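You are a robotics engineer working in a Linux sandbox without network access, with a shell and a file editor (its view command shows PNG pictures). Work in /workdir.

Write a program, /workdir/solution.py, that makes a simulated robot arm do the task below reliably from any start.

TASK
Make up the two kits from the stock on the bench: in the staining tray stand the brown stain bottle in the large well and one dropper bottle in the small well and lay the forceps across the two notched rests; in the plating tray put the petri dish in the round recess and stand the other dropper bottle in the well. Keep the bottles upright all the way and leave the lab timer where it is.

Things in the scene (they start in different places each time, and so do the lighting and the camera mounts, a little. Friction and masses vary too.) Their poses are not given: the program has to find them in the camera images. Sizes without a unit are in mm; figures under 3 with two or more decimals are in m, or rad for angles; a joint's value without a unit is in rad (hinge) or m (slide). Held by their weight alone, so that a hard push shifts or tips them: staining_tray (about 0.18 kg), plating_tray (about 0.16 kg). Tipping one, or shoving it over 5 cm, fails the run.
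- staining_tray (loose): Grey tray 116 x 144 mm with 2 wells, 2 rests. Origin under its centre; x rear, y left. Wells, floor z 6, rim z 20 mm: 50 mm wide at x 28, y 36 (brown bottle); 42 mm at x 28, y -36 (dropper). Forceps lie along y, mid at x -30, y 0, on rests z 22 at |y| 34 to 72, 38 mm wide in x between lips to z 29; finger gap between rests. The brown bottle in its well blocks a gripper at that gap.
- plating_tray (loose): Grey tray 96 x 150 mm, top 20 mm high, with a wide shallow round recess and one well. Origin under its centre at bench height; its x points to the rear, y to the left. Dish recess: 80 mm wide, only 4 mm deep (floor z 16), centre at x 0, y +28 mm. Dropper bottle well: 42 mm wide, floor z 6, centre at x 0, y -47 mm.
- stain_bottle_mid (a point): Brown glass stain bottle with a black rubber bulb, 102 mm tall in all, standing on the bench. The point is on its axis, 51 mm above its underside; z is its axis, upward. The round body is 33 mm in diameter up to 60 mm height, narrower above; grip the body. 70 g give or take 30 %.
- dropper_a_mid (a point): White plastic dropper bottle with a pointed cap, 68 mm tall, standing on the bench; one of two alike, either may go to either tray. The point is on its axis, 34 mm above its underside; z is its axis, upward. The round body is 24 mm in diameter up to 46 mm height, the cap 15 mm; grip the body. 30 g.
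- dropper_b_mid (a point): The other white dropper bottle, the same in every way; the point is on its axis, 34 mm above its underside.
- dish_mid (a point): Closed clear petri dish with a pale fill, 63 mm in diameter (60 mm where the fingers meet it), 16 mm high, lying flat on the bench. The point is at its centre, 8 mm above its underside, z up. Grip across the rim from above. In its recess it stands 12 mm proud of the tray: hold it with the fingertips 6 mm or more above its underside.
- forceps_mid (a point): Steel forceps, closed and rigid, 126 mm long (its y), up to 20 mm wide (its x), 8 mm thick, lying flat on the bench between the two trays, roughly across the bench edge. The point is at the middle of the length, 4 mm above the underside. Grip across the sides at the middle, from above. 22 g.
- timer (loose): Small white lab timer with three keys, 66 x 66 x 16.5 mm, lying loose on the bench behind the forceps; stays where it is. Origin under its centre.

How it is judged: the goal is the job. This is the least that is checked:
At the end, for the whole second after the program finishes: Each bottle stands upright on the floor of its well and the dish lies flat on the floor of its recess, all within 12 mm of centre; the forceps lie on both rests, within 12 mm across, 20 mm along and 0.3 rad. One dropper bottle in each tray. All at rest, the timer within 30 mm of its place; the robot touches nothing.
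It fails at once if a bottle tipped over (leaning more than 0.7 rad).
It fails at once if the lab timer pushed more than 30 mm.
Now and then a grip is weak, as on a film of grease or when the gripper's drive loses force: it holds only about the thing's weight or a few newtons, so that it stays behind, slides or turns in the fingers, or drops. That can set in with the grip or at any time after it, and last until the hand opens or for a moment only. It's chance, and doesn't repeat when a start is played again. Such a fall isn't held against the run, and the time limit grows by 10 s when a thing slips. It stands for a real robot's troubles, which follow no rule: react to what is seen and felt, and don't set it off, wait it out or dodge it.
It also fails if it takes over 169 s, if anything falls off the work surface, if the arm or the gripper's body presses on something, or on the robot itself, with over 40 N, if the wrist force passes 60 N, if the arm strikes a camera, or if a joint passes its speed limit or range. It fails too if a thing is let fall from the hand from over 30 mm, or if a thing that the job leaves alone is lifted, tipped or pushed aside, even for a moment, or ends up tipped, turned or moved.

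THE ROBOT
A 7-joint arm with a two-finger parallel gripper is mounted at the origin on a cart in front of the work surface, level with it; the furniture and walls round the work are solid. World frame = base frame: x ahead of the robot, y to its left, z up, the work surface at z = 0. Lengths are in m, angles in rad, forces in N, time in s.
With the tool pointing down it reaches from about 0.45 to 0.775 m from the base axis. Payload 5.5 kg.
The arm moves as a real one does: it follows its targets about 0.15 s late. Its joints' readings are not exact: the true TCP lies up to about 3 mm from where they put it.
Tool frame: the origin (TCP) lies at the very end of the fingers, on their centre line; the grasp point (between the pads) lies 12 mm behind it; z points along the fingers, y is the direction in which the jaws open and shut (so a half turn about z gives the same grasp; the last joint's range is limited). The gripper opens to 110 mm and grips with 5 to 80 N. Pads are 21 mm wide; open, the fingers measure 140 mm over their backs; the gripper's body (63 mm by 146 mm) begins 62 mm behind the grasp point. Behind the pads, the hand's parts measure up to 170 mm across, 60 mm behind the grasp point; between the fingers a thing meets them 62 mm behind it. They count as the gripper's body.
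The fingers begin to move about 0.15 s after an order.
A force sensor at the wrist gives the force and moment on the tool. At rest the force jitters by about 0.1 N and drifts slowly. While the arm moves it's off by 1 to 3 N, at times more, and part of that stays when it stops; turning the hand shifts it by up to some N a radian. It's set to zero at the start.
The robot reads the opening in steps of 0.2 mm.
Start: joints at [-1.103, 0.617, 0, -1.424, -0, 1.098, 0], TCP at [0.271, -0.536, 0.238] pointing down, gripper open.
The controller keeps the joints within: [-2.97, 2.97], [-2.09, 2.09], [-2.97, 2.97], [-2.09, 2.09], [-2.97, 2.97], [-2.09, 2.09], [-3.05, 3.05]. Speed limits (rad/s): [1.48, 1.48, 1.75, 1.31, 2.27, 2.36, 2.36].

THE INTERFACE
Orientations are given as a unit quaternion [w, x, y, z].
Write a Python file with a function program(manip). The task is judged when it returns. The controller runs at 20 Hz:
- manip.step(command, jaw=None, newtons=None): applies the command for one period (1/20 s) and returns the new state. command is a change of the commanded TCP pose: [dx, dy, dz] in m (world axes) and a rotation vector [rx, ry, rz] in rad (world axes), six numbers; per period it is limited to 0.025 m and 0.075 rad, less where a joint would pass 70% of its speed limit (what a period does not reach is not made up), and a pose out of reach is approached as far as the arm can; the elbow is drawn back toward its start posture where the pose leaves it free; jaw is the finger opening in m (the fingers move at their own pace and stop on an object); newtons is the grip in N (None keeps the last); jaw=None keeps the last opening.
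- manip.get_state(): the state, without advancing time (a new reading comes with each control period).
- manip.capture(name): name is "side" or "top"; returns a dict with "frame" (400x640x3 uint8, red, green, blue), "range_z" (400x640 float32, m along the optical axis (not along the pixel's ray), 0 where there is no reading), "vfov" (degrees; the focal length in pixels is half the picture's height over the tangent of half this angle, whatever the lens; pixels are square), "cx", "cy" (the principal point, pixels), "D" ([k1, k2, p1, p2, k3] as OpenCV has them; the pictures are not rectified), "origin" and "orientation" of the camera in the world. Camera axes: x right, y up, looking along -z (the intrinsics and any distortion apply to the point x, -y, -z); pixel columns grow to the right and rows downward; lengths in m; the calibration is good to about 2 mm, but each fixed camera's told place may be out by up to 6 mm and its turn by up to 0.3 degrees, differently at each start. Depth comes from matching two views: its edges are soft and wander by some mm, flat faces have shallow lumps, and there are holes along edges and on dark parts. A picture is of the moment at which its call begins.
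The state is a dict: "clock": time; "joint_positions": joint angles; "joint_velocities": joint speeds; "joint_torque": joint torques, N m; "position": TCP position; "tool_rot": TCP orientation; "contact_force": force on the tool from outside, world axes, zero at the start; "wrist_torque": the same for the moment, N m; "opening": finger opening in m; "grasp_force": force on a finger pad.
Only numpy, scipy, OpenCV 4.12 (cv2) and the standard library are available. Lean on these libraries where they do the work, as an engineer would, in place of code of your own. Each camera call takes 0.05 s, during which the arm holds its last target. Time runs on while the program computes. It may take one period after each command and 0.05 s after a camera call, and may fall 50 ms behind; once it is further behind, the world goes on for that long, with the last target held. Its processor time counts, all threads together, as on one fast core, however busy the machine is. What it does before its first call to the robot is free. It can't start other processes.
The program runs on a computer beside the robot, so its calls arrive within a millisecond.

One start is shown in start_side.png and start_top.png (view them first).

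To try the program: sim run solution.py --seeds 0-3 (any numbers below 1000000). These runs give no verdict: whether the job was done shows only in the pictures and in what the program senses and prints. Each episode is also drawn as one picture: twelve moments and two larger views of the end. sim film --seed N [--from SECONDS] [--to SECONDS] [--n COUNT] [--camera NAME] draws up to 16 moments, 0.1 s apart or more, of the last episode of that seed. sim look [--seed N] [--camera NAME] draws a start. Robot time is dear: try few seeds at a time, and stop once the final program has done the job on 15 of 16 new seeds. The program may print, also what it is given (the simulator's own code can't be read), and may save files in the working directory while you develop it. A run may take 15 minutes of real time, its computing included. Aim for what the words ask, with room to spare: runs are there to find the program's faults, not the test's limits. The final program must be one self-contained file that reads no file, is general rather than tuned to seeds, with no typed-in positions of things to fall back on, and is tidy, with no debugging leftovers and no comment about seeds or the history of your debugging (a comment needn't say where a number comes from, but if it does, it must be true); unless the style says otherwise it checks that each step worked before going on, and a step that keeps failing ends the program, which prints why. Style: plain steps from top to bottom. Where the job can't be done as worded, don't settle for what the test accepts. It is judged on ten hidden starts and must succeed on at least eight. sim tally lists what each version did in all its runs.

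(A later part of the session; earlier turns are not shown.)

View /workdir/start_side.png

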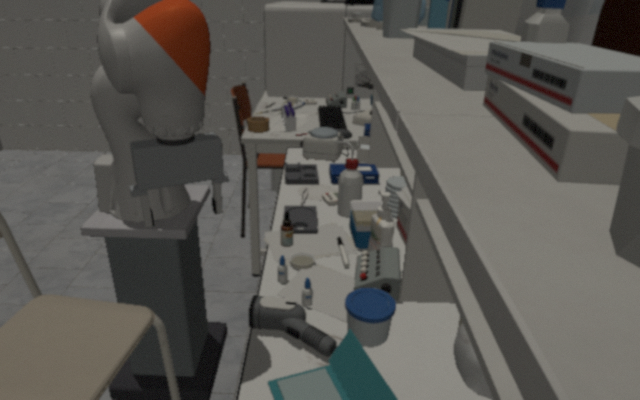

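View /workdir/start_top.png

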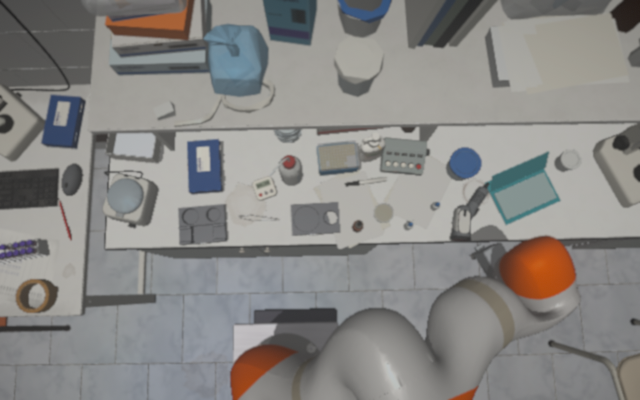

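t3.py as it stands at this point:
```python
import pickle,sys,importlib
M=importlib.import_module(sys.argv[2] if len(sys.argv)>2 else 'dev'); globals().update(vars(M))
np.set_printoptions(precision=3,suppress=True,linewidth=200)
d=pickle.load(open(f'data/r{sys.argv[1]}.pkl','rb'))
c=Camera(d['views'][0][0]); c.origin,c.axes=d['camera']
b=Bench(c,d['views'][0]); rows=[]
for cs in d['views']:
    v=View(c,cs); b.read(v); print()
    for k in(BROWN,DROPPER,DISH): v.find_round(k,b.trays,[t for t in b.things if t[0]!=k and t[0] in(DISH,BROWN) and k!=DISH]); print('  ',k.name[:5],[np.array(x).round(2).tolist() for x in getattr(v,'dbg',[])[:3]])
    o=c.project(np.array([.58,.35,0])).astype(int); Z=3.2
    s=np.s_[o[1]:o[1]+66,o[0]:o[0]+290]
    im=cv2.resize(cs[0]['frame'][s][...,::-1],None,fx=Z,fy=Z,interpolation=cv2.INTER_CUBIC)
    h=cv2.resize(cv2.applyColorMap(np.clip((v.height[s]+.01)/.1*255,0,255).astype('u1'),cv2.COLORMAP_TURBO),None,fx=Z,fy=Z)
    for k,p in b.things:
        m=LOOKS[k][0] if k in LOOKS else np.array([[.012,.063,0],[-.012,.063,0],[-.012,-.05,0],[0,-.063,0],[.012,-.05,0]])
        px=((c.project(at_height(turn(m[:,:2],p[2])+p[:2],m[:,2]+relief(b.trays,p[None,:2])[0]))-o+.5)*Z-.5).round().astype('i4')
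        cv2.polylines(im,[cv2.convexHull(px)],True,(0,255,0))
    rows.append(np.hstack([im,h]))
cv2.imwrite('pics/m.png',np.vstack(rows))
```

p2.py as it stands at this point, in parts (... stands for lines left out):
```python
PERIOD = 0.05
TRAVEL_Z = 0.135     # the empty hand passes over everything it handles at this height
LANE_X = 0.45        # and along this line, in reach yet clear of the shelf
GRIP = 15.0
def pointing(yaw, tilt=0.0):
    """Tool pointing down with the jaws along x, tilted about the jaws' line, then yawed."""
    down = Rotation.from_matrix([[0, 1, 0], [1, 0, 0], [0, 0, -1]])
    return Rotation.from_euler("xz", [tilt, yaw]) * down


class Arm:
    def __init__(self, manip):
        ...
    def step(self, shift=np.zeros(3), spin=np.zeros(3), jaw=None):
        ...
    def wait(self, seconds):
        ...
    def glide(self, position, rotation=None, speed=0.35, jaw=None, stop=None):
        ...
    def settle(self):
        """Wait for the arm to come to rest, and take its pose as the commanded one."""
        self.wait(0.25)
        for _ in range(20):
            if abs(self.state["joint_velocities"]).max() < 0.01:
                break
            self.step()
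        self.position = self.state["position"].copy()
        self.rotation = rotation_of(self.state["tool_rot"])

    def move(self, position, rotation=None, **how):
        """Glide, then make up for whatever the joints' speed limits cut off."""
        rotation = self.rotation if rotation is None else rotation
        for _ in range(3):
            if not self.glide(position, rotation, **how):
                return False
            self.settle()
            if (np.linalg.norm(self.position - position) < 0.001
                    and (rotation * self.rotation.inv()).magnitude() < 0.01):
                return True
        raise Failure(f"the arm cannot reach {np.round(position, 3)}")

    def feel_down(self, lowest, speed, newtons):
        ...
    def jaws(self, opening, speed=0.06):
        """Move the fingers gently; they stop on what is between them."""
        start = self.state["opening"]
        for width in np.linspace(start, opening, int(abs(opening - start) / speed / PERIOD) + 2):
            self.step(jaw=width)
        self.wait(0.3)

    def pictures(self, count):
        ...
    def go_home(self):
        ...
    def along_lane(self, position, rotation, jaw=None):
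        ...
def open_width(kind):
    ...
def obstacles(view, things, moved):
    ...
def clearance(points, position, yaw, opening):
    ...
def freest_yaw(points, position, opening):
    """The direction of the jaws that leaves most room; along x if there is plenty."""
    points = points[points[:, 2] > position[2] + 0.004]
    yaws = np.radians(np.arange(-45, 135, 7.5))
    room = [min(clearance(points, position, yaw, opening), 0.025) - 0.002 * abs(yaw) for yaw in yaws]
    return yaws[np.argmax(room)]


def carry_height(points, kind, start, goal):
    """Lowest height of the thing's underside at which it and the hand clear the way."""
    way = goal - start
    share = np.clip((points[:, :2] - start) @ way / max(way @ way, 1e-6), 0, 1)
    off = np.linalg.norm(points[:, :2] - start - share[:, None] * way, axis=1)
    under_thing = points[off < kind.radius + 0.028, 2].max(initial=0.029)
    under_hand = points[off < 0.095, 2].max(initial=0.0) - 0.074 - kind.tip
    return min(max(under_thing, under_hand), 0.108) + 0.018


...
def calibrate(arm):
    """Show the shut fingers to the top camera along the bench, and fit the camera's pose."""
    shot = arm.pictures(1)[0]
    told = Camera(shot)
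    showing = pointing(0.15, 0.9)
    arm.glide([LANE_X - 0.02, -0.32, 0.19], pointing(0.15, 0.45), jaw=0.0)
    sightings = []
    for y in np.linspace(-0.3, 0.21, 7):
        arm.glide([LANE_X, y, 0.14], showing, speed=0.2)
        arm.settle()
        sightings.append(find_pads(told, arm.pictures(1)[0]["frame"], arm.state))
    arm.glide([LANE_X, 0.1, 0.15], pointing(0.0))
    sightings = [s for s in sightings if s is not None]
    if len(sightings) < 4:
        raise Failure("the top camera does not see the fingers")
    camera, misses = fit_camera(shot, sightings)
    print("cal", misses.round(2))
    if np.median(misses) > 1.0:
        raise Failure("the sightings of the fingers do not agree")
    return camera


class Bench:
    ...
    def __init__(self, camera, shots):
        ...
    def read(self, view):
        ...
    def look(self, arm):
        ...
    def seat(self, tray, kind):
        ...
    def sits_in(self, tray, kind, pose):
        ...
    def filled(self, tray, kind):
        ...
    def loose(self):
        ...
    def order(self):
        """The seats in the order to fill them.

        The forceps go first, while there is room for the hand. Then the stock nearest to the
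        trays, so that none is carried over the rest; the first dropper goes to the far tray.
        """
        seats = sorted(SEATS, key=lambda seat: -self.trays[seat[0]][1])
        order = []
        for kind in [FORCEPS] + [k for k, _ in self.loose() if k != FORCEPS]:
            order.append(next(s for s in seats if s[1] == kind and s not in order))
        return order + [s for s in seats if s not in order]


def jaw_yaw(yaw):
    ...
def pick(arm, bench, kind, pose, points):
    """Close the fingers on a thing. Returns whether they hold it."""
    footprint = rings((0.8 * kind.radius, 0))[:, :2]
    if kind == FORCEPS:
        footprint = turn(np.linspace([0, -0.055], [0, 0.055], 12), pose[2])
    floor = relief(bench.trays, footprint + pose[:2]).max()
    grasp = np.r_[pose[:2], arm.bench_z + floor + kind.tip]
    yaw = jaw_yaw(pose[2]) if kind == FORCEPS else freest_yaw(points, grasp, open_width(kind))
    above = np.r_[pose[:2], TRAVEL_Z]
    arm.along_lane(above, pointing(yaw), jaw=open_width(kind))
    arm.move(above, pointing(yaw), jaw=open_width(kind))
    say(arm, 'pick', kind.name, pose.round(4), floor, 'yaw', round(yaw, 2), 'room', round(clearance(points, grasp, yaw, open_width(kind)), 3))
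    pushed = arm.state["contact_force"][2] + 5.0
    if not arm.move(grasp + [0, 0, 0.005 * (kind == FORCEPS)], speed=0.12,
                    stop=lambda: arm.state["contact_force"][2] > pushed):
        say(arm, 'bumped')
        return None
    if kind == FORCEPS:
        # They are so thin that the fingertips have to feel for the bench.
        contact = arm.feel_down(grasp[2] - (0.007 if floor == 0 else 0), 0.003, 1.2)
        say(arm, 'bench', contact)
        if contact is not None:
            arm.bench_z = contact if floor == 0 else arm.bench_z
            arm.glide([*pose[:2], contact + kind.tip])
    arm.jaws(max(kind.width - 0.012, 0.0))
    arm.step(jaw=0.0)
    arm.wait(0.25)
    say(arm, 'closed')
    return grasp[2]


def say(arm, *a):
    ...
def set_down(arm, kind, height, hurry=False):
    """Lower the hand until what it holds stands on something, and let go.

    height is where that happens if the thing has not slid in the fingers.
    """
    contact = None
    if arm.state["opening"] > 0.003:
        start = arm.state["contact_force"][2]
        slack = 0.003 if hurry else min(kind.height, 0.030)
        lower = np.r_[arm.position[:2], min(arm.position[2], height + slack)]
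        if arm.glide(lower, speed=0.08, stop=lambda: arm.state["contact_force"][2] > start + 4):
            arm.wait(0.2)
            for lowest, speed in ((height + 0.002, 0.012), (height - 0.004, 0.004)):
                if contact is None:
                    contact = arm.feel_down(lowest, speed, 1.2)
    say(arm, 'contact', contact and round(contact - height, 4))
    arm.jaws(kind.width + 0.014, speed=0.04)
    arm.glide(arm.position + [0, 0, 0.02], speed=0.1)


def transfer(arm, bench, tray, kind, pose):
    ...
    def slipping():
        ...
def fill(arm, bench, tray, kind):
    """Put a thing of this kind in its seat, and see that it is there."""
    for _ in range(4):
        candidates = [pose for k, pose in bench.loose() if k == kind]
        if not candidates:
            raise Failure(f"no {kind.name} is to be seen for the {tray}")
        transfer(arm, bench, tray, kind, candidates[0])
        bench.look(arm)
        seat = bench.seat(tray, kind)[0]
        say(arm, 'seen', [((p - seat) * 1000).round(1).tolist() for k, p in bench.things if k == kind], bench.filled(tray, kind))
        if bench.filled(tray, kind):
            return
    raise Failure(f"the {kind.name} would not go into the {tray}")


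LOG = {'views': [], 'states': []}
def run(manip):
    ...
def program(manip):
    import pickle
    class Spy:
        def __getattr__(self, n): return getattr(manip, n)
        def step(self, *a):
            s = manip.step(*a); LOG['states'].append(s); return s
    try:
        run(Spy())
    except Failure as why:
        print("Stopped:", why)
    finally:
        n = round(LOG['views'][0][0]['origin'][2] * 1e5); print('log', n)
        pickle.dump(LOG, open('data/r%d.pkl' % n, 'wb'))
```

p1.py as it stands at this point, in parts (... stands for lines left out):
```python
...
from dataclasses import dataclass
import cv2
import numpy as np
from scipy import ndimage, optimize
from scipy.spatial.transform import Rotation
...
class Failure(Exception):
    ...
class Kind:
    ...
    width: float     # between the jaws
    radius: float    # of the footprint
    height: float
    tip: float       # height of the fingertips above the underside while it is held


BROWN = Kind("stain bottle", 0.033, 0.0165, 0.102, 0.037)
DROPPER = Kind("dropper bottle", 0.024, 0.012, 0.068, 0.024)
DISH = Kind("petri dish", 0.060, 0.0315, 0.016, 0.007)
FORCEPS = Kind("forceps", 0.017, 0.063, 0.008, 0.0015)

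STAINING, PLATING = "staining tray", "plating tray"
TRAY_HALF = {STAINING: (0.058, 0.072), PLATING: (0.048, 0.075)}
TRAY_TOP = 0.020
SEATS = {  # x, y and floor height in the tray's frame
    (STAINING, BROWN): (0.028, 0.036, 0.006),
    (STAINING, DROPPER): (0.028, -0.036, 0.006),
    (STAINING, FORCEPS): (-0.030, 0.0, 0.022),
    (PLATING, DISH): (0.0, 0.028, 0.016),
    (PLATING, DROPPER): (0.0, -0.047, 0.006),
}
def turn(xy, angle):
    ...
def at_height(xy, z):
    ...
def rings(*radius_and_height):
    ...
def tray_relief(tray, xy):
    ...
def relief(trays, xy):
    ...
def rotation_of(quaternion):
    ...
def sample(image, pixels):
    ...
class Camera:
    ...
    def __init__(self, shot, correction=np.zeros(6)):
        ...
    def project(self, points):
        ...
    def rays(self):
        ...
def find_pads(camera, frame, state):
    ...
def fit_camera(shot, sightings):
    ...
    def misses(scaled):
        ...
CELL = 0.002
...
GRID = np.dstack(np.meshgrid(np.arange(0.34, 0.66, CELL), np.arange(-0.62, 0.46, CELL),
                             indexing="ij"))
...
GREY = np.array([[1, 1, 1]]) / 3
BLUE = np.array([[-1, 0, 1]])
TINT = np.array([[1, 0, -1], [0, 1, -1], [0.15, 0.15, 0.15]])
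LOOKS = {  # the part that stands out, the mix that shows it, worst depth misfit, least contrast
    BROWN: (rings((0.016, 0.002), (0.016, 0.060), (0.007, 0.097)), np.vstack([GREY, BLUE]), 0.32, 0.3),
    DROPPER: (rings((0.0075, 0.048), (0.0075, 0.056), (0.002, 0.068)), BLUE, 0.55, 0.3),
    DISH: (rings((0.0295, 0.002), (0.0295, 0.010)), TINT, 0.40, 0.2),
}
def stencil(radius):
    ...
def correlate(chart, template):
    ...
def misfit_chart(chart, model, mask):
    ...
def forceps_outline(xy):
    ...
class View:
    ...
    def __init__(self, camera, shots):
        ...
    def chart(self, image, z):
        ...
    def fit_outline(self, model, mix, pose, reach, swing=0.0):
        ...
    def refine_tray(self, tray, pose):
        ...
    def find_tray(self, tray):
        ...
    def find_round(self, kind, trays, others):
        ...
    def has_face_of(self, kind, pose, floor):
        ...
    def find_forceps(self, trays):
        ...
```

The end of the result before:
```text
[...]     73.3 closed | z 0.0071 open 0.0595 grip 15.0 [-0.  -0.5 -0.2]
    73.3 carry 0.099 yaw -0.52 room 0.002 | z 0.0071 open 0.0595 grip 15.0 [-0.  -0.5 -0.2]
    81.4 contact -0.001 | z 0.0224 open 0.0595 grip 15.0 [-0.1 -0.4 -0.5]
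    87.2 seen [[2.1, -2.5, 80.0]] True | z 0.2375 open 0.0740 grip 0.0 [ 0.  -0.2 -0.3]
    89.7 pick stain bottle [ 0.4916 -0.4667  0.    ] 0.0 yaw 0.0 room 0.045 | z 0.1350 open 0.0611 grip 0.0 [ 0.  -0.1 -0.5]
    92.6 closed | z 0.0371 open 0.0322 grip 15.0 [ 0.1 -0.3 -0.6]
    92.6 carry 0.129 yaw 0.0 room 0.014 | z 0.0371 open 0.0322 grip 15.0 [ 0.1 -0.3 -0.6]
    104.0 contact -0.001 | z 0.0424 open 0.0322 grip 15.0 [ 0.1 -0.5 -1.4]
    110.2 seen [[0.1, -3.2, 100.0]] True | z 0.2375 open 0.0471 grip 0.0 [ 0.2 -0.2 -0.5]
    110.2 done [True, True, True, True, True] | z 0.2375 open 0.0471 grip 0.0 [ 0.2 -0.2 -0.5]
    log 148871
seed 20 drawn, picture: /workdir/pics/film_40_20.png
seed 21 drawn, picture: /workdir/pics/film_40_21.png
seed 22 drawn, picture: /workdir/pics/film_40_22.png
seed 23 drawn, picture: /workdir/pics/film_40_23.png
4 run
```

```bash
cd /workdir; cat > tr.py <<'E'
import pickle,numpy as np,sys
S=pickle.load(open(f'data/r{sys.argv[1]}.pkl','rb'))['states']
for s in S:
  if float(sys.argv[2])<s['clock']<float(sys.argv[3]): print(round(s['clock'],2),(s['position']*1e3).round(1),s['contact_force'].round(1),round(s['opening']*1e3,1),round(s['grasp_force'],1))
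E
python3 tr.py 149531 52.6 55; sim film --seed 22 --from 53.2 --to 54.67 --n 12 --camera side; python3 t3.py 149531 >/dev/null
```

View /workdir/pics/film_40_22.png

View /workdir/pics/m.png

```text
52.63 [ 444.3 -312.    37.2] [-0.  -0.2  0.2] 31.7 15.0
52.68 [ 444.3 -312.    37.2] [-0.2 -0.1  0.3] 31.7 15.0
52.73 [ 444.3 -312.    37.2] [-0.2 -0.1  0.3] 31.7 15.0
52.78 [ 444.3 -312.    37.2] [-0.1 -0.1  0.3] 31.7 15.0
52.83 [ 444.3 -312.    37.2] [-0.1 -0.2  0.3] 31.7 15.0
52.88 [ 444.3 -312.    37.2] [-0.3 -0.1  0.3] 31.7 15.0
52.93 [ 444.3 -312.    37.2] [-0.1 -0.1  0.3] 31.7 15.0
52.98 [ 444.3 -312.    37.1] [-0.2 -0.2  0.3] 31.7 15.0
53.03 [ 444.3 -312.    37.2] [-0.2 -0.1  0.3] 31.7 15.0
53.08 [ 444.3 -312.    37.2] [-0.1 -0.2  0.2] 31.7 15.0
53.13 [ 444.3 -312.    37.1] [-0.1 -0.2  0.2] 31.7 15.0
53.18 [ 444.3 -312.    37.2] [-0.2 -0.1  0.2] 31.7 15.0
53.23 [ 444.3 -312.    37.2] [-0.1 -0.2  0.1] 31.7 15.0
53.28 [ 444.2 -311.9   37.2] [-0.2 -0.1 -0.8] 31.7 15.0
53.33 [ 444.2 -312.    37.6] [-0.  -0.  -0.9] 31.7 15.0
53.38 [ 444.2 -312.    38.4] [ 0.2  0.5 -0.7] 31.7 15.0
53.43 [ 444.2 -312.    39.8] [ 0.4  0.4 -0.8] 31.7 15.0
53.48 [ 444.2 -311.9   41.7] [-0.2  0.2 -1.1] 31.7 15.0
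53.53 [ 444.2 -311.9   44.2] [-0.1  0.4 -1. ] 31.7 15.0
53.58 [ 444.2 -312.    47.1] [ 0.  -0.2 -0.6] 31.7 15.0
53.63 [ 444.2 -312.    50.3] [-0.  -0.2 -0.5] 31.7 15.0
53.68 [ 444.3 -312.    53.9] [-0.3  0.1 -0.6] 31.7 15.0
53.73 [ 444.3 -312.    57.6] [-0.1  0.1 -1.9] 31.7 15.0
53.78 [ 444.3 -312.    61.3] [ 0.4 -0.6 -0.8] 31.7 15.0
53.83 [ 444.3 -312.    65.1] [ 0.1 -0.4  0.1] 31.7 15.0
53.88 [ 444.3 -312.    68.7] [-0.6  0.1 -0.7] 31.7 15.0
53.93 [ 444.3 -312.    72.2] [-1.2 -0.6  0.2] 31.7 15.0
53.98 [ 444.3 -312.    75.3] [-0.3 -0.2 -0.1] 31.7 15.0
54.03 [ 444.3 -312.    78. ] [-0.4 -0.7 -0.1] 31.7 15.0
54.08 [ 444.3 -312.    80.2] [-0.2  0.  -0.8] 31.7 15.0
54.13 [ 444.3 -312.    81.9] [-0.2 -0.7 -0.2] 31.7 6.9
54.18 [ 444.4 -311.9   82.9] [ 0.3 -0.5 -0.1] 31.7 6.3
54.23 [ 444.4 -311.6   83.5] [-0.1 -0.2 -0.4] 31.7 6.2
54.28 [ 444.5 -311.2   83.8] [ 0.1 -0.2 -0.3] 22.8 6.0
54.33 [ 444.5 -310.8   83.9] [ 0.1 -0.   0.1] 12.4 5.8
54.38 [ 444.6 -310.6   83.9] [ 0.1 -0.3  1.1] 12.2 6.2
54.43 [ 444.6 -310.5   83.6] [ 0.1 -0.6  1.5] 12.2 6.2
54.48 [ 444.6 -310.4   82.7] [-0.1 -0.5  1.7] 12.4 6.2
54.53 [ 444.6 -310.4   81.3] [-0.2 -0.3  1.7] 12.4 6.2
54.58 [ 444.6 -310.4   79.3] [-0.3 -0.2  1.4] 12.4 6.2
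54.63 [ 444.6 -310.4   76.7] [-0.1  0.2  4.4] 12.6 8.4
picture: /workdir/pics/part_0_22.png
```

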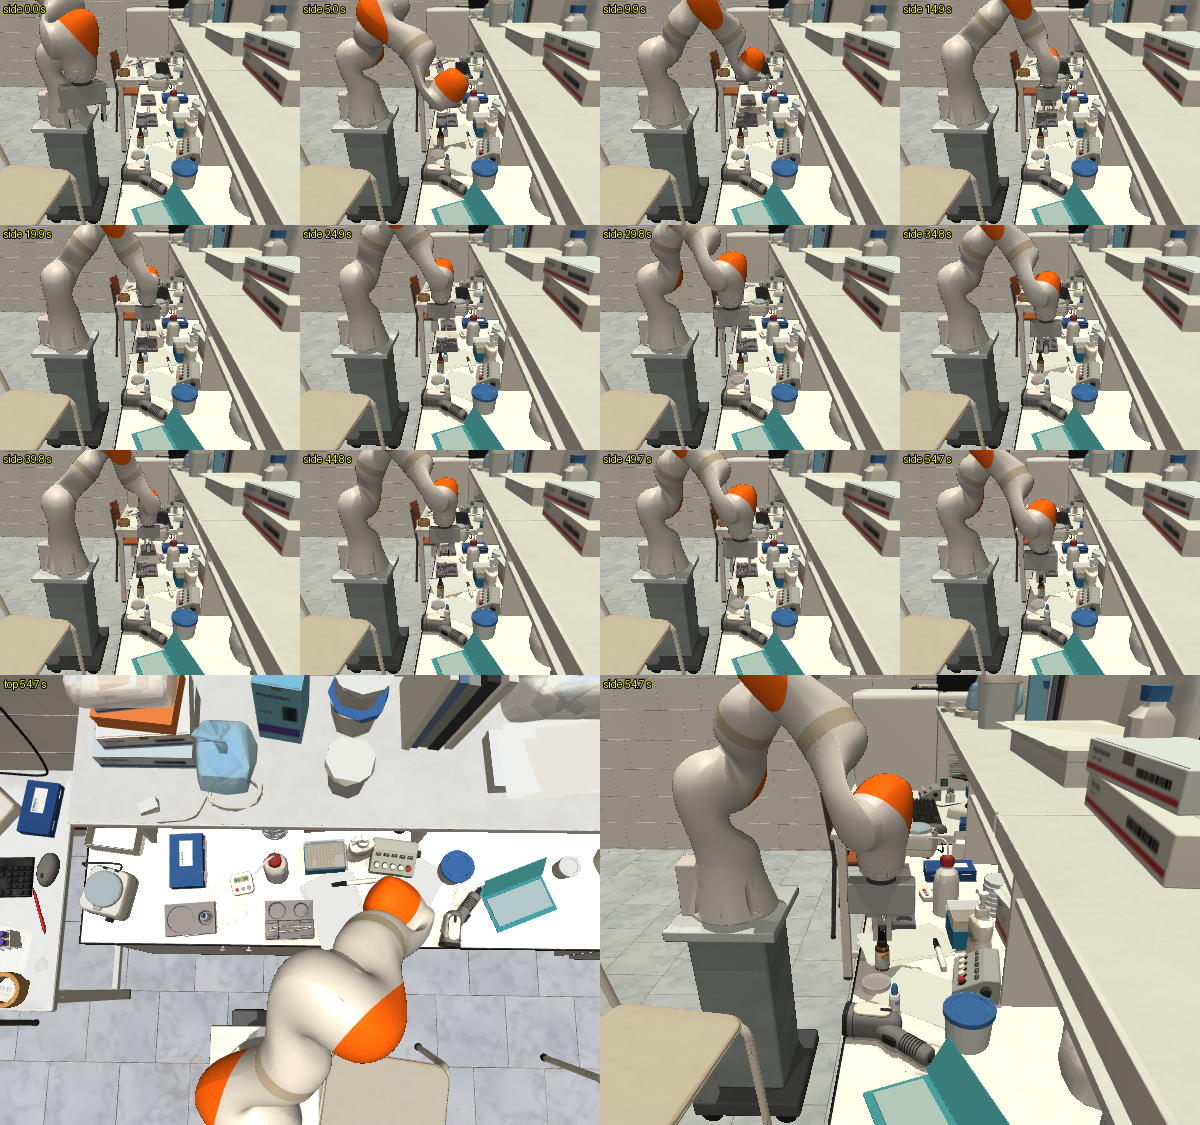

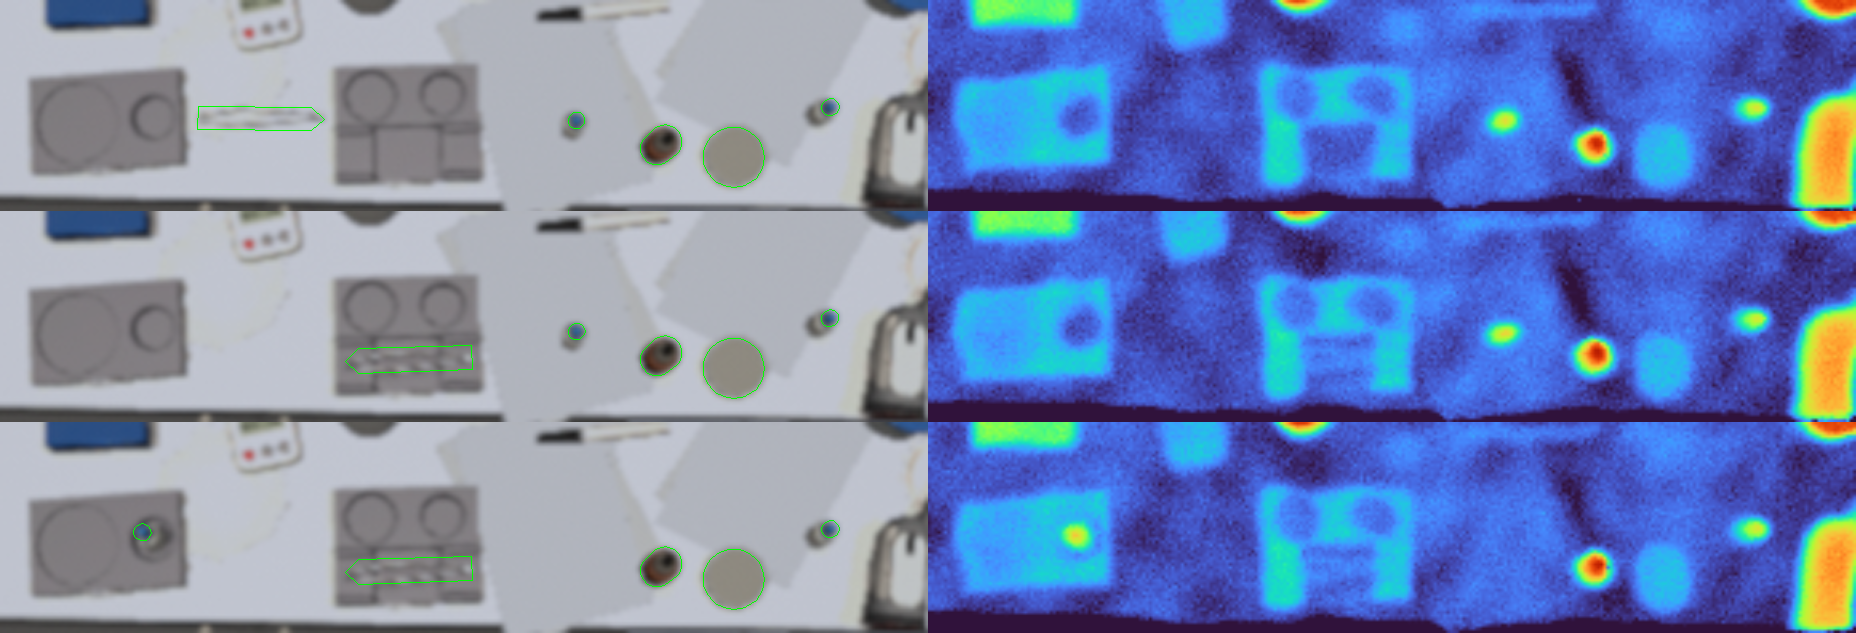

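```bash
cd /workdir; sed -i 's/0.068, 0.024)/0.068, 0.027)/' p1.py; cat > p2.py <<'E'


# ---------------------------------------------------------------- what is where

class Bench:
    """The trays and the things, as last seen. A pose is x, y, yaw."""

    def __init__(self, camera, shots):
        self.camera = camera
        self.view = View(camera, shots)
        self.trays = {tray: self.view.find_tray(tray) for tray in TRAY_HALF}
        self.things = self.view.find_things(self.trays)

    def update(self, shots):
        self.view = View(self.camera, shots)
        self.trays = {tray: self.view.refine_tray(tray, pose) for tray, pose in self.trays.items()}
        self.things = self.view.find_things(self.trays)

    def seat(self, tray, kind):
        """Pose and floor height of a thing's place in a tray."""
        x, y, floor = SEATS[tray, kind]
        pose = self.trays[tray]
        return pose + [*turn(np.array([x, y]), pose[2]), 0], floor

    def sits_in(self, tray, kind, pose):
        seat, _ = self.seat(tray, kind)
        across, along = turn(pose[:2] - seat[:2], -seat[2])
        if kind == FORCEPS:
            askew = abs(np.sin(pose[2] - seat[2]))
            return abs(across) < 0.010 and abs(along) < 0.014 and askew < 0.2
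        return np.hypot(across, along) < 0.009

    def filled(self, tray, kind):
        return any(k == kind and self.sits_in(tray, kind, pose) for k, pose in self.things)

    def loose(self):
        """The things not in a seat, from the trays' end of the bench onward."""
        things = [(kind, pose) for kind, pose in self.things
                  if not any(k == kind and self.sits_in(tray, k, pose) for tray, k in SEATS)]
        return sorted(things, key=lambda thing: -thing[1][1])

    def order(self):
        """The seats in the order to fill them.

        The forceps go first, while there is room for the hand. Then the stock nearest to the
        trays, so that none is carried over the rest; the first dropper goes to the far tray.
        """
        seats = sorted(SEATS, key=lambda seat: -self.trays[seat[0]][1])
        order = []
        for kind in [FORCEPS] + [k for k, _ in self.loose() if k != FORCEPS]:
            order.append(next(s for s in seats if s[1] == kind and s not in order))
        return order + [s for s in seats if s not in order]

    def floor_under(self, kind, pose):
        """Height of the highest part of bench or tray under a thing."""
        if kind == FORCEPS:
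            footprint = turn(np.linspace([0, -0.055], [0, 0.055], 12), pose[2])
        else:
            footprint = rings((0.7 * kind.radius, 0))[:, :2]
        return relief(self.trays, footprint + pose[:2]).max()

    def obstacles(self, moved):
        """Points on all that stands on the bench, except the thing whose pose is given.

        Depth smears edges and blunts the bottles, so what has a known shape is drawn in instead.
        """
        ground = relief(self.trays, GRID)
        drawn = [at_height(GRID, ground)[ground > 0][::2]]
        seen = self.view.points
        near_tray = relief(self.trays, seen[:, None, :2] + rings((0.012, 0))[::4, :2]).any(1)
        seen = seen[~near_tray | (seen[:, 2] > 0.045)]
        eye = self.camera.origin
        for kind, pose in self.things:
            if kind == FORCEPS:
                continue
            floor = self.floor_under(kind, pose)
            stretch = (eye[2] - floor - kind.height / 2) / (eye[2] - seen[:, 2:])
            sight = eye[:2] + (seen[:, :2] - eye[:2]) * stretch
            seen = seen[np.linalg.norm(sight - pose[:2], axis=1) > kind.radius + 0.022]
            if pose is not moved:
                shoulder = kind.height * (1.0 if kind == DISH else 0.68)
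                shape = rings((kind.radius, shoulder), (0.009, kind.height))
                drawn.append(shape + [*pose[:2], floor])
        return np.vstack([seen] + drawn)


# ---------------------------------------------------------------- room for the hand

PALM = 0.074         # from the fingertips up to the gripper's body
APPROACH_GAP = 0.028  # the jaws' opening beyond a thing's width, coming down round it
RELEASE_GAP = 0.012   # and letting go of it


def clearance(points, position, yaw, opening):
    """Least distance from the points to the fingers and the gripper's body, coming down."""
    local = abs(turn(points[:, :2] - position[:2], -yaw))
    gaps = []
    for half, above in (((opening / 2 + 0.015, 0.0105), 0.0), ((0.085, 0.0315), PALM)):
        outside = np.maximum(np.c_[local - half, position[2] + above - points[:, 2]], 0)
        gaps.append(np.linalg.norm(outside, axis=1).min(initial=1.0))
    return min(gaps)


def freest_yaw(points, position, opening):
    """The direction of the jaws that leaves most room; along x if there is plenty."""
    points = points[points[:, 2] > position[2] - 0.002]
    yaws = np.radians(np.arange(-45, 135, 7.5))
    room = np.array([clearance(points, position, yaw, opening) for yaw in yaws])
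    return yaws[np.argmax(np.minimum(room, 0.025) - 0.002 * abs(yaws))]


def jaw_yaw(yaw):
    """The same grasp, within the last joint's range."""
    return (yaw + np.pi / 4) % np.pi - np.pi / 4


def top_near(points, xy, radius):
    """Height of the highest point within a radius."""
    return points[np.linalg.norm(points[:, :2] - xy, axis=1) < radius, 2].max(initial=0.0)


def carry_height(points, kind, start, goal):
    """Lowest height of the thing's underside at which it and the hand clear the way."""
    way = np.linspace(start, goal, 40)
    under_thing = max(top_near(points, xy, kind.radius + 0.026) for xy in way)
    under_hand = max(top_near(points, xy, 0.095) for xy in way) - PALM - kind.tip
    tallest = BROWN.height + SEATS[STAINING, BROWN][2]
    return min(max(under_thing, under_hand, TRAY_TOP), tallest) + 0.018


# ---------------------------------------------------------------- the arm

PERIOD = 0.05
TRAVEL_Z = 0.135     # the empty hand passes over everything it handles at this height
LANE_X = 0.45        # a line along the bench that is in reach yet clear of the shelf
GRIP = 15.0


def pointing(yaw, tilt=0.0):
    """Tool pointing down with the jaws along x, tilted about the jaws' line, then yawed."""
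    down = Rotation.from_matrix([[0, 1, 0], [1, 0, 0], [0, 0, -1]])
    return Rotation.from_euler("xz", [tilt, yaw]) * down


class Arm:
    def __init__(self, manip):
        self.manip = manip
        self.state = manip.get_state()
        self.position = self.state["position"].copy()      # as commanded
        self.rotation = rotation_of(self.state["tool_rot"])
        self.home = self.position.copy(), self.rotation
        self.bench_z = 0.0     # what the arm reads with its fingertips on the bench

    def step(self, shift=(0, 0, 0), spin=(0, 0, 0), jaw=None):
        self.state = self.manip.step(np.r_[shift, spin].astype(float), jaw, GRIP)
        self.position = self.position + shift
        self.rotation = Rotation.from_rotvec(spin) * self.rotation

    def wait(self, seconds):
        for _ in range(round(seconds / PERIOD)):
            self.step()

    def glide(self, position, rotation=None, speed=0.3, jaw=None, stop=None):
        """Straight move with soft ends. If stop() turns true it brakes and returns False."""
        shift = np.asarray(position) - self.position
        spin = np.zeros(3) if rotation is None else (rotation * self.rotation.inv()).as_rotvec()
        seconds = max(np.linalg.norm(shift) / speed, np.linalg.norm(spin) / 0.9)
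        shares = np.convolve(np.ones(int(seconds / PERIOD) + 1), np.hanning(11)[1:-1])
        for share in shares / shares.sum():
            self.step(shift * share, spin * share, jaw)
            if stop and stop():
                for fade in (0.7, 0.4, 0.2):
                    self.step(shift * share * fade, spin * share * fade)
                return False
        return True

    def settle(self):
        """Wait for the arm to come to rest, and take its pose as the commanded one."""
        self.wait(0.25)
        for _ in range(20):
            if abs(self.state["joint_velocities"]).max() < 0.01:
                break
            self.step()
        self.position = self.state["position"].copy()
        self.rotation = rotation_of(self.state["tool_rot"])

    def move(self, position, rotation, **how):
        """Glide, then make up for whatever the joints' speed limits cut off."""
        for _ in range(3):
            if not self.glide(position, rotation, **how):
                return False
            self.settle()
            if (np.linalg.norm(self.position - position) < 0.001
                    and (rotation * self.rotation.inv()).magnitude() < 0.01):
                return True
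        raise Failure(f"the arm cannot reach {np.round(position, 3)}")

    def travel(self, position, rotation, jaw=None):
        """Take the empty hand up and over to a pose, keeping its distance from the base."""
        if self.position[2] < TRAVEL_Z - 0.001:
            self.glide([*self.position[:2], TRAVEL_Z], speed=0.2)
        corner = np.array([LANE_X, -0.28, TRAVEL_Z + 0.01])
        if max(self.position[1], position[1]) > -0.2 > min(self.position[1], position[1]):
            half = Rotation.from_rotvec((rotation * self.rotation.inv()).as_rotvec() / 2)
            self.glide(corner, half * self.rotation, jaw=jaw)
        self.move(position, rotation, jaw=jaw)

    def lower(self, height, speed):
        """Go down through what should be free air. Returns False if something is met."""
        limit = self.state["contact_force"][2] + 4.0
        return self.glide([*self.position[:2], min(height, self.position[2])], speed=speed,
                          stop=lambda: self.state["contact_force"][2] > limit)

    def feel_down(self, lowest, speed):
        """Creep down until something is met. Returns the height of contact, or None."""
        forces = [self.state["contact_force"][2]]
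        for _ in range(int((self.position[2] - lowest) / speed / PERIOD) + 4):
            self.step([0, 0, -np.clip(self.position[2] - lowest, 0, speed * PERIOD)])
            forces.append(self.state["contact_force"][2])
            if forces[-1] - np.median(forces[-12:]) > 1.2:
                contact = self.state["position"][2]
                self.step([0, 0, contact + 0.0004 - self.position[2]])
                self.wait(0.2)
                return contact
        return None

    def jaws(self, opening, speed=0.06):
        """Move the fingers gently; they stop on what is between them."""
        start = self.state["opening"]
        for width in np.linspace(start, opening, int(abs(opening - start) / speed / PERIOD) + 2):
            self.step(jaw=width)
        self.wait(0.3)

    def holds(self):
        return self.state["grasp_force"] > 0.5

    def pictures(self, count):
        return [self.manip.capture("top") for _ in range(count)]


# ---------------------------------------------------------------- the steps

def calibrate(arm, shot):
    """Show the shut fingers to the top camera along the bench, and fit the camera's pose."""
    told = Camera(shot)
    arm.glide([LANE_X - 0.02, -0.32, 0.19], pointing(0.15, 0.45), jaw=0.0)
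    sightings = []
    for y in np.linspace(-0.3, 0.21, 7):
        arm.glide([LANE_X, y, 0.14], pointing(0.15, 0.9), speed=0.2)
        arm.settle()
        sightings.append(find_pads(told, arm.pictures(1)[0]["frame"], arm.state))
    arm.glide([LANE_X, 0.1, 0.15], pointing(0.0))
    sightings = [s for s in sightings if s is not None]
    if len(sightings) < 4:
        raise Failure("the top camera does not see the fingers")
    camera, misses = fit_camera(shot, sightings)
    if np.median(misses) > 1.0:
        raise Failure("the sightings of the fingers do not agree")
    return camera


def grasp(arm, bench, kind, pose, points):
    """Close the fingers on a thing. Returns whether they hold it."""
    floor = bench.floor_under(kind, pose)
    target = np.r_[pose[:2], arm.bench_z + floor + kind.tip]
    opening = kind.width + APPROACH_GAP
    yaw = jaw_yaw(pose[2]) if kind == FORCEPS else freest_yaw(points, target, opening)
    if clearance(points[points[:, 2] > 0.04], target, yaw, opening) < 0.002:
        raise Failure(f"there is no room for the hand at the {kind.name}")
    arm.travel(np.r_[pose[:2], TRAVEL_Z], pointing(yaw), jaw=opening)

    # Near the bench or a tray the fingertips feel their way.
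    ground = relief(bench.trays, pose[:2] + stencil(opening / 2 + 0.018)).max()
    free = arm.bench_z + ground + 0.006
    if not arm.lower(max(target[2], free), 0.1):
        return False
    arm.settle()
    if free > target[2]:
        find_bench = kind == FORCEPS and ground == 0
        contact = arm.feel_down(target[2] - 0.007 * find_bench, 0.003 if find_bench else 0.005)
        if contact is not None:
            arm.bench_z = contact if find_bench else arm.bench_z
            arm.glide([*pose[:2], contact + FORCEPS.tip])

    arm.jaws(kind.width - 0.010)
    width = arm.state["opening"]
    if not arm.holds() or abs(width - kind.width) > 0.006:
        arm.jaws(max(opening, width))
        return False
    # With so little travel left, the fingers cannot snatch at a bottle's neck if it slides out.
    arm.step(jaw=width - 0.004)
    arm.wait(0.2)
    return True


def set_down(arm, kind, height, slack):
    """Lower the hand until what it holds stands on something, and let go.

    That is at the given height, or higher if the thing has slid: the last stretch, slack, is felt.
    """
    if arm.holds() and arm.lower(height + slack, 0.06):
        arm.wait(0.2)
        if arm.feel_down(height + 0.002, 0.012) is None:
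            arm.feel_down(height - 0.004, 0.004)
    arm.jaws(kind.width + RELEASE_GAP, speed=0.04)
    arm.glide(arm.position + [0, 0, 0.015], speed=0.1)


def transfer(arm, bench, tray, kind, pose):
    """One attempt to take a thing to its seat. Returns what went wrong, if anything was felt."""
    points = bench.obstacles(pose)
    seat, floor = bench.seat(tray, kind)
    if top_near(points, seat[:2], 0.018) > 0.045:
        return "something stands in its place"
    if not grasp(arm, bench, kind, pose, points):
        return "the fingers did not get hold of it"
    start, width = arm.position, arm.state["opening"]

    def slipping():
        return arm.state["grasp_force"] < 0.6 * GRIP or abs(arm.state["opening"] - width) > 0.0025

    on_bench = arm.bench_z + kind.tip
    goal = np.r_[seat[:2], on_bench + floor]
    yaw = jaw_yaw(seat[2]) if kind == FORCEPS else freest_yaw(points, goal, width + RELEASE_GAP)
    above = np.r_[seat[:2], on_bench + carry_height(points, kind, pose[:2], seat[:2])]

    if slipping() or not arm.glide([*start[:2], above[2]], speed=0.06, stop=slipping):
        set_down(arm, kind, start[2], slack=0.003)
        return "the grip gave way as it was lifted"

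    if not arm.move(above, pointing(yaw), speed=0.15, stop=slipping):
        arm.wait(0.2)
        if not arm.holds():
            set_down(arm, kind, arm.position[2], slack=0.0)
            return "it slipped out on the way"
        if top_near(points, arm.position[:2], kind.radius + 0.035) == 0:
            set_down(arm, kind, on_bench, slack=0.003)
            return "the grip gave way, so it was put down on the bench"
        # Nowhere to put it down: go on, higher, as it may hang lower now.
        arm.glide(arm.position + [0, 0, 0.01], speed=0.06)
        arm.move(above + [0, 0, 0.01], pointing(yaw), speed=0.15, stop=lambda: not arm.holds())

    set_down(arm, kind, goal[2], slack=min(0.75 * kind.height, 0.024))
    return None


def fill(arm, bench, tray, kind):
    """Put a thing of this kind in its seat, and see that it is there."""
    for _ in range(4):
        poses = [pose for k, pose in bench.loose() if k == kind]
        if poses:
            trouble = transfer(arm, bench, tray, kind, poses[0])
        else:
            trouble = "it is not to be seen standing or lying as it should"
        arm.travel(*arm.home)      # from there the arm hides nothing on the bench
        bench.update(arm.pictures(5))
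        if bench.filled(tray, kind):
            print(f"The {kind.name} is in the {tray}.")
            return
        trouble = trouble or "it is not seen in its place"
        print(f"The {kind.name} is not yet in the {tray}: {trouble}.")
    raise Failure(f"the {kind.name} could not be put in the {tray}: {trouble}")


def program(manip):
    arm = Arm(manip)
    try:
        # 1. Picture the bench while the arm is out of the way.
        shots = arm.pictures(6)

        # 2. Tie the camera to the arm, then find the trays and the stock in those pictures.
        camera = calibrate(arm, shots[0])
        bench = Bench(camera, shots)

        # 3. Fill the five seats, checking each with the camera.
        for tray, kind in bench.order():
            fill(arm, bench, tray, kind)

        # 4. The last look must show all five still in place.
        for tray, kind in SEATS:
            if not bench.filled(tray, kind):
                raise Failure(f"the {kind.name} is no longer seen in the {tray}")
        print("Both kits are made up.")
    except Failure as why:
        print(f"Stopped: {why}.")
E
cat >> p1.py <<'E'

    def find_things(self, trays):
        """(kind, pose) of each thing that is seen."""
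        things = []
        for kind, count in ((DISH, 1), (BROWN, 1), (DROPPER, 2)):
            things += [(kind, pose) for pose in self.find_round(kind, trays, things)[:count]]
        return things + [(FORCEPS, pose) for pose in self.find_forceps(trays)]
E
cat > hook.py <<'E'


import pickle
LOG = {'views': [], 'states': []}
_program, _update, _init, _grasp, _set, _feel = program, Bench.update, Bench.__init__, grasp, set_down, Arm.feel_down
def say(*a): print('  %.1f' % LOG['states'][-1]['clock'], *a)
def upd(self, shots):
    LOG['views'].append(shots); _update(self, shots)
    o = []
    for t, k in SEATS:
        s = self.seat(t, k)[0]
        o += [k.name[:4] + str(((p - s)[:2] * 1000).round().astype(int).tolist()) for kk, p in self.things if kk == k and np.linalg.norm((p - s)[:2]) < .04]
    say('seen', len(self.things), *o, 'f%.2f' % self.view.dbg[0])
def ini(self, cam, shots):
    LOG['views'].append(shots); LOG['camera'] = cam.origin, cam.axes; _init(self, cam, shots)
def sd(arm, kind, height, slack):
    s = arm.state; _set(arm, kind, height, slack)
    say('down from', s['position'].round(3), 'w %.1f F %.1f' % (s['opening'] * 1e3, s['grasp_force']), 'released at %+.1f' % ((arm.position[2] - .015 - height) * 1e3))
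Bench.update, Bench.__init__, set_down = upd, ini, sd
def program(manip):
    class Spy:
        def __getattr__(self, n): return getattr(manip, n)
        def step(self, c, j, f):
            s = manip.step(c, j, FORCE(f)); LOG['states'].append(s); return s
    try: _program(Spy())
    finally:
        n = round(LOG['views'][0][0]['origin'][2] * 1e5); print('log', n)
        pickle.dump(LOG, open('data/r%d.pkl' % n, 'wb'))
FORCE = lambda f: f
E
sed -i 's/b.read(v)/b.things=v.find_things(b.trays)/' t3.py
cat p1.py p2.py hook.py > dev.py; sim run dev.py --seeds 22-25
```

```text
seed 22: ran (133.72 s, 3.87 s of it while the program computed)
  peaks (forces smoothed over 0.04 s; joint_speed as a share of its limit): {'wrist_N': 12.0, 'joint_speed': 0.52}
  printed:
      26.7 down from [ 0.433 -0.066  0.049] w 17.0 F 14.9 released at -0.8
      30.5 seen 5 forc[7, -2] f0.07
    The forceps is in the staining tray.
      46.2 down from [0.464 0.185 0.074] w 23.5 F 15.0 released at -0.6
      50.9 seen 5 forc[7, -2] drop[2, 4] f0.07
    The dropper bottle is in the plating tray.
      67.3 down from [ 0.489 -0.027  0.084] w 31.7 F 15.0 released at -0.6
      72.1 seen 5 stai[3, 1] forc[7, -2] drop[2, 4] f0.07
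    The stain bottle is in the staining tray.
      92.5 down from [0.458 0.26  0.133] w 59.5 F 15.0 released at -0.6
      97.4 seen 5 stai[3, 1] forc[7, 0] petr[0, -1] drop[2, 4] f0.07
    The petri dish is in the plating tray.
      107.6 down from [ 0.481 -0.473  0.028] w 23.9 F 0.7 released at -4.0
      111.0 seen 5 stai[3, 1] forc[7, 0] petr[1, -1] drop[2, 4] f0.07
    The dropper bottle is not yet in the staining tray: the grip gave way as it was lifted.
      126.9 down from [ 0.493 -0.1    0.074] w 23.5 F 15.0 released at -0.6
      131.6 seen 5 stai[3, 1] drop[4, 2] forc[7, -2] petr[1, -1] drop[2, 4] f0.07
    The dropper bottle is in the staining tray.
    Both kits are made up.
    log 149531
seed 23: stopped at 148.89 s: the program stopped with an error, or used up its computing time (148.89 s, 3.84 s of it while the program computed)
  peaks (forces smoothed over 0.04 s; joint_speed as a share of its limit): {'wrist_N': 14.39, 'joint_speed': 0.52}
  printed:
    Traceback (most recent call last):
      File "/workdir/dev.py", line 753, in program
        pickle.dump(LOG, open('data/r%d.pkl' % n, 'wb'))
        ~~~~~~~~~~~^^^^^^^^^^^^^^^^^^^^^^^^^^^^^^^^^^^^^
    OSError: [Errno 27] File too large
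      23.3 down from [0.466 0.072 0.003] w 15.4 F 14.9 released at +0.3
      27.7 seen 5 f0.15
    The forceps is not yet in the staining tray: the grip gave way as it was lifted.
      45.8 down from [0.437 0.253 0.049] w 16.1 F 14.9 released at -0.8
      50.7 seen 5 forc[1, 3] f0.13
    The forceps is in the staining tray.
      60.4 down from [ 0.457 -0.229  0.028] w 23.9 F 1.2 released at -4.0
      63.8 seen 5 forc[1, 3] f0.13
    The dropper bottle is not yet in the staining tray: the grip gave way as it was lifted.
      79.7 down from [0.49  0.211 0.074] w 23.5 F 15.0 released at -0.7
      84.4 seen 5 drop[2, 2] forc[1, 3] f0.13
    The dropper bottle is in the staining tray.
      98.9 down from [ 0.462 -0.117  0.065] w 23.5 F 15.0 released at -0.6
      102.5 seen 5 drop[2, 1] forc[1, 3] drop[3, 1] f0.13
    The dropper bottle is in the plating tray.
      119.5 down from [ 0.468 -0.042  0.099] w 59.5 F 15.0 released at -0.6
      124.3 seen 5 drop[2, 1] forc[1, 3] petr[1, -3] drop[3, 1] f0.13
    The petri dish is in the plating tray.
      143.8 down from [0.498 0.283 0.129] w 32.2 F 15.0 released at -0.6
      148.6 seen 5 stai[0, -3] drop[1, 2] forc[1, 3] petr[1, -3] drop[3, 1] f0.13
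    The stain bottle is in the staining tray.
    Both kits are made up.
    log 148871
seed 24: ran (87.24 s, 2.99 s of it while the program computed)
  peaks (forces smoothed over 0.04 s; joint_speed as a share of its limit): {'wrist_N': 14.93, 'joint_speed': 0.53}
  printed:
      26.9 down from [ 0.433 -0.081  0.049] w 15.2 F 14.9 released at -0.8
      30.9 seen 5 forc[-11, 3] f0.09
    The forceps is not yet in the staining tray: it is not seen in its place.
      45.2 down from [ 0.433 -0.081  0.049] w 15.6 F 14.9 released at +0.2
      49.0 seen 5 forc[-11, 1] f0.09
    The forceps is not yet in the staining tray: it is not seen in its place.
      63.3 down from [ 0.433 -0.081  0.049] w 15.8 F 14.9 released at +0.2
      67.1 seen 5 forc[-11, 3] f0.10
    The forceps is not yet in the staining tray: it is not seen in its place.
      81.3 down from [ 0.433 -0.081  0.049] w 16.3 F 14.9 released at +0.2
      85.1 seen 5 forc[-11, 3] f0.09
    The forceps is not yet in the staining tray: it is not seen in its place.
    Stopped: the forceps could not be put in the staining tray: it is not seen in its place.
    log 146722
seed 25: ran (115.09 s, 3.34 s of it while the program computed)
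  peaks (forces smoothed over 0.04 s; joint_speed as a share of its limit): {'wrist_N': 15.09, 'joint_speed': 0.52}
  printed:
      26.8 down from [0.427 0.224 0.049] w 17.0 F 14.9 released at -0.8
      31.6 seen 5 forc[1, -2] f0.13
    The forceps is in the staining tray.
      47.5 down from [0.484 0.186 0.074] w 23.5 F 15.0 released at -0.7
      52.1 seen 5 drop[1, 2] forc[1, 0] f0.12
    The dropper bottle is in the staining tray.
      71.0 down from [0.486 0.258 0.129] w 31.7 F 15.0 released at -0.6
      75.7 seen 5 stai[-1, -1] drop[1, 2] forc[1, 0] f0.12
    The stain bottle is in the staining tray.
      90.4 down from [ 0.451 -0.069  0.045] w 59.5 F 15.0 released at -0.6
      94.2 seen 5 stai[-1, -1] drop[1, 2] forc[1, -2] petr[2, -4] f0.12
    The petri dish is in the plating tray.
      109.5 down from [ 0.457 -0.144  0.065] w 23.5 F 15.0 released at -0.6
      113.0 seen 5 stai[-1, -1] drop[1, 2] forc[1, -2] petr[2, -4] drop[1, 0] f0.12
    The dropper bottle is in the plating tray.
    Both kits are made up.
    log 148224
seed 22 drawn, picture: /workdir/pics/film_44_22.png
seed 23 drawn, picture: /workdir/pics/film_44_23.png
seed 24 drawn, picture: /workdir/pics/film_44_24.png
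seed 25 drawn, picture: /workdir/pics/film_44_25.png
4 run
```

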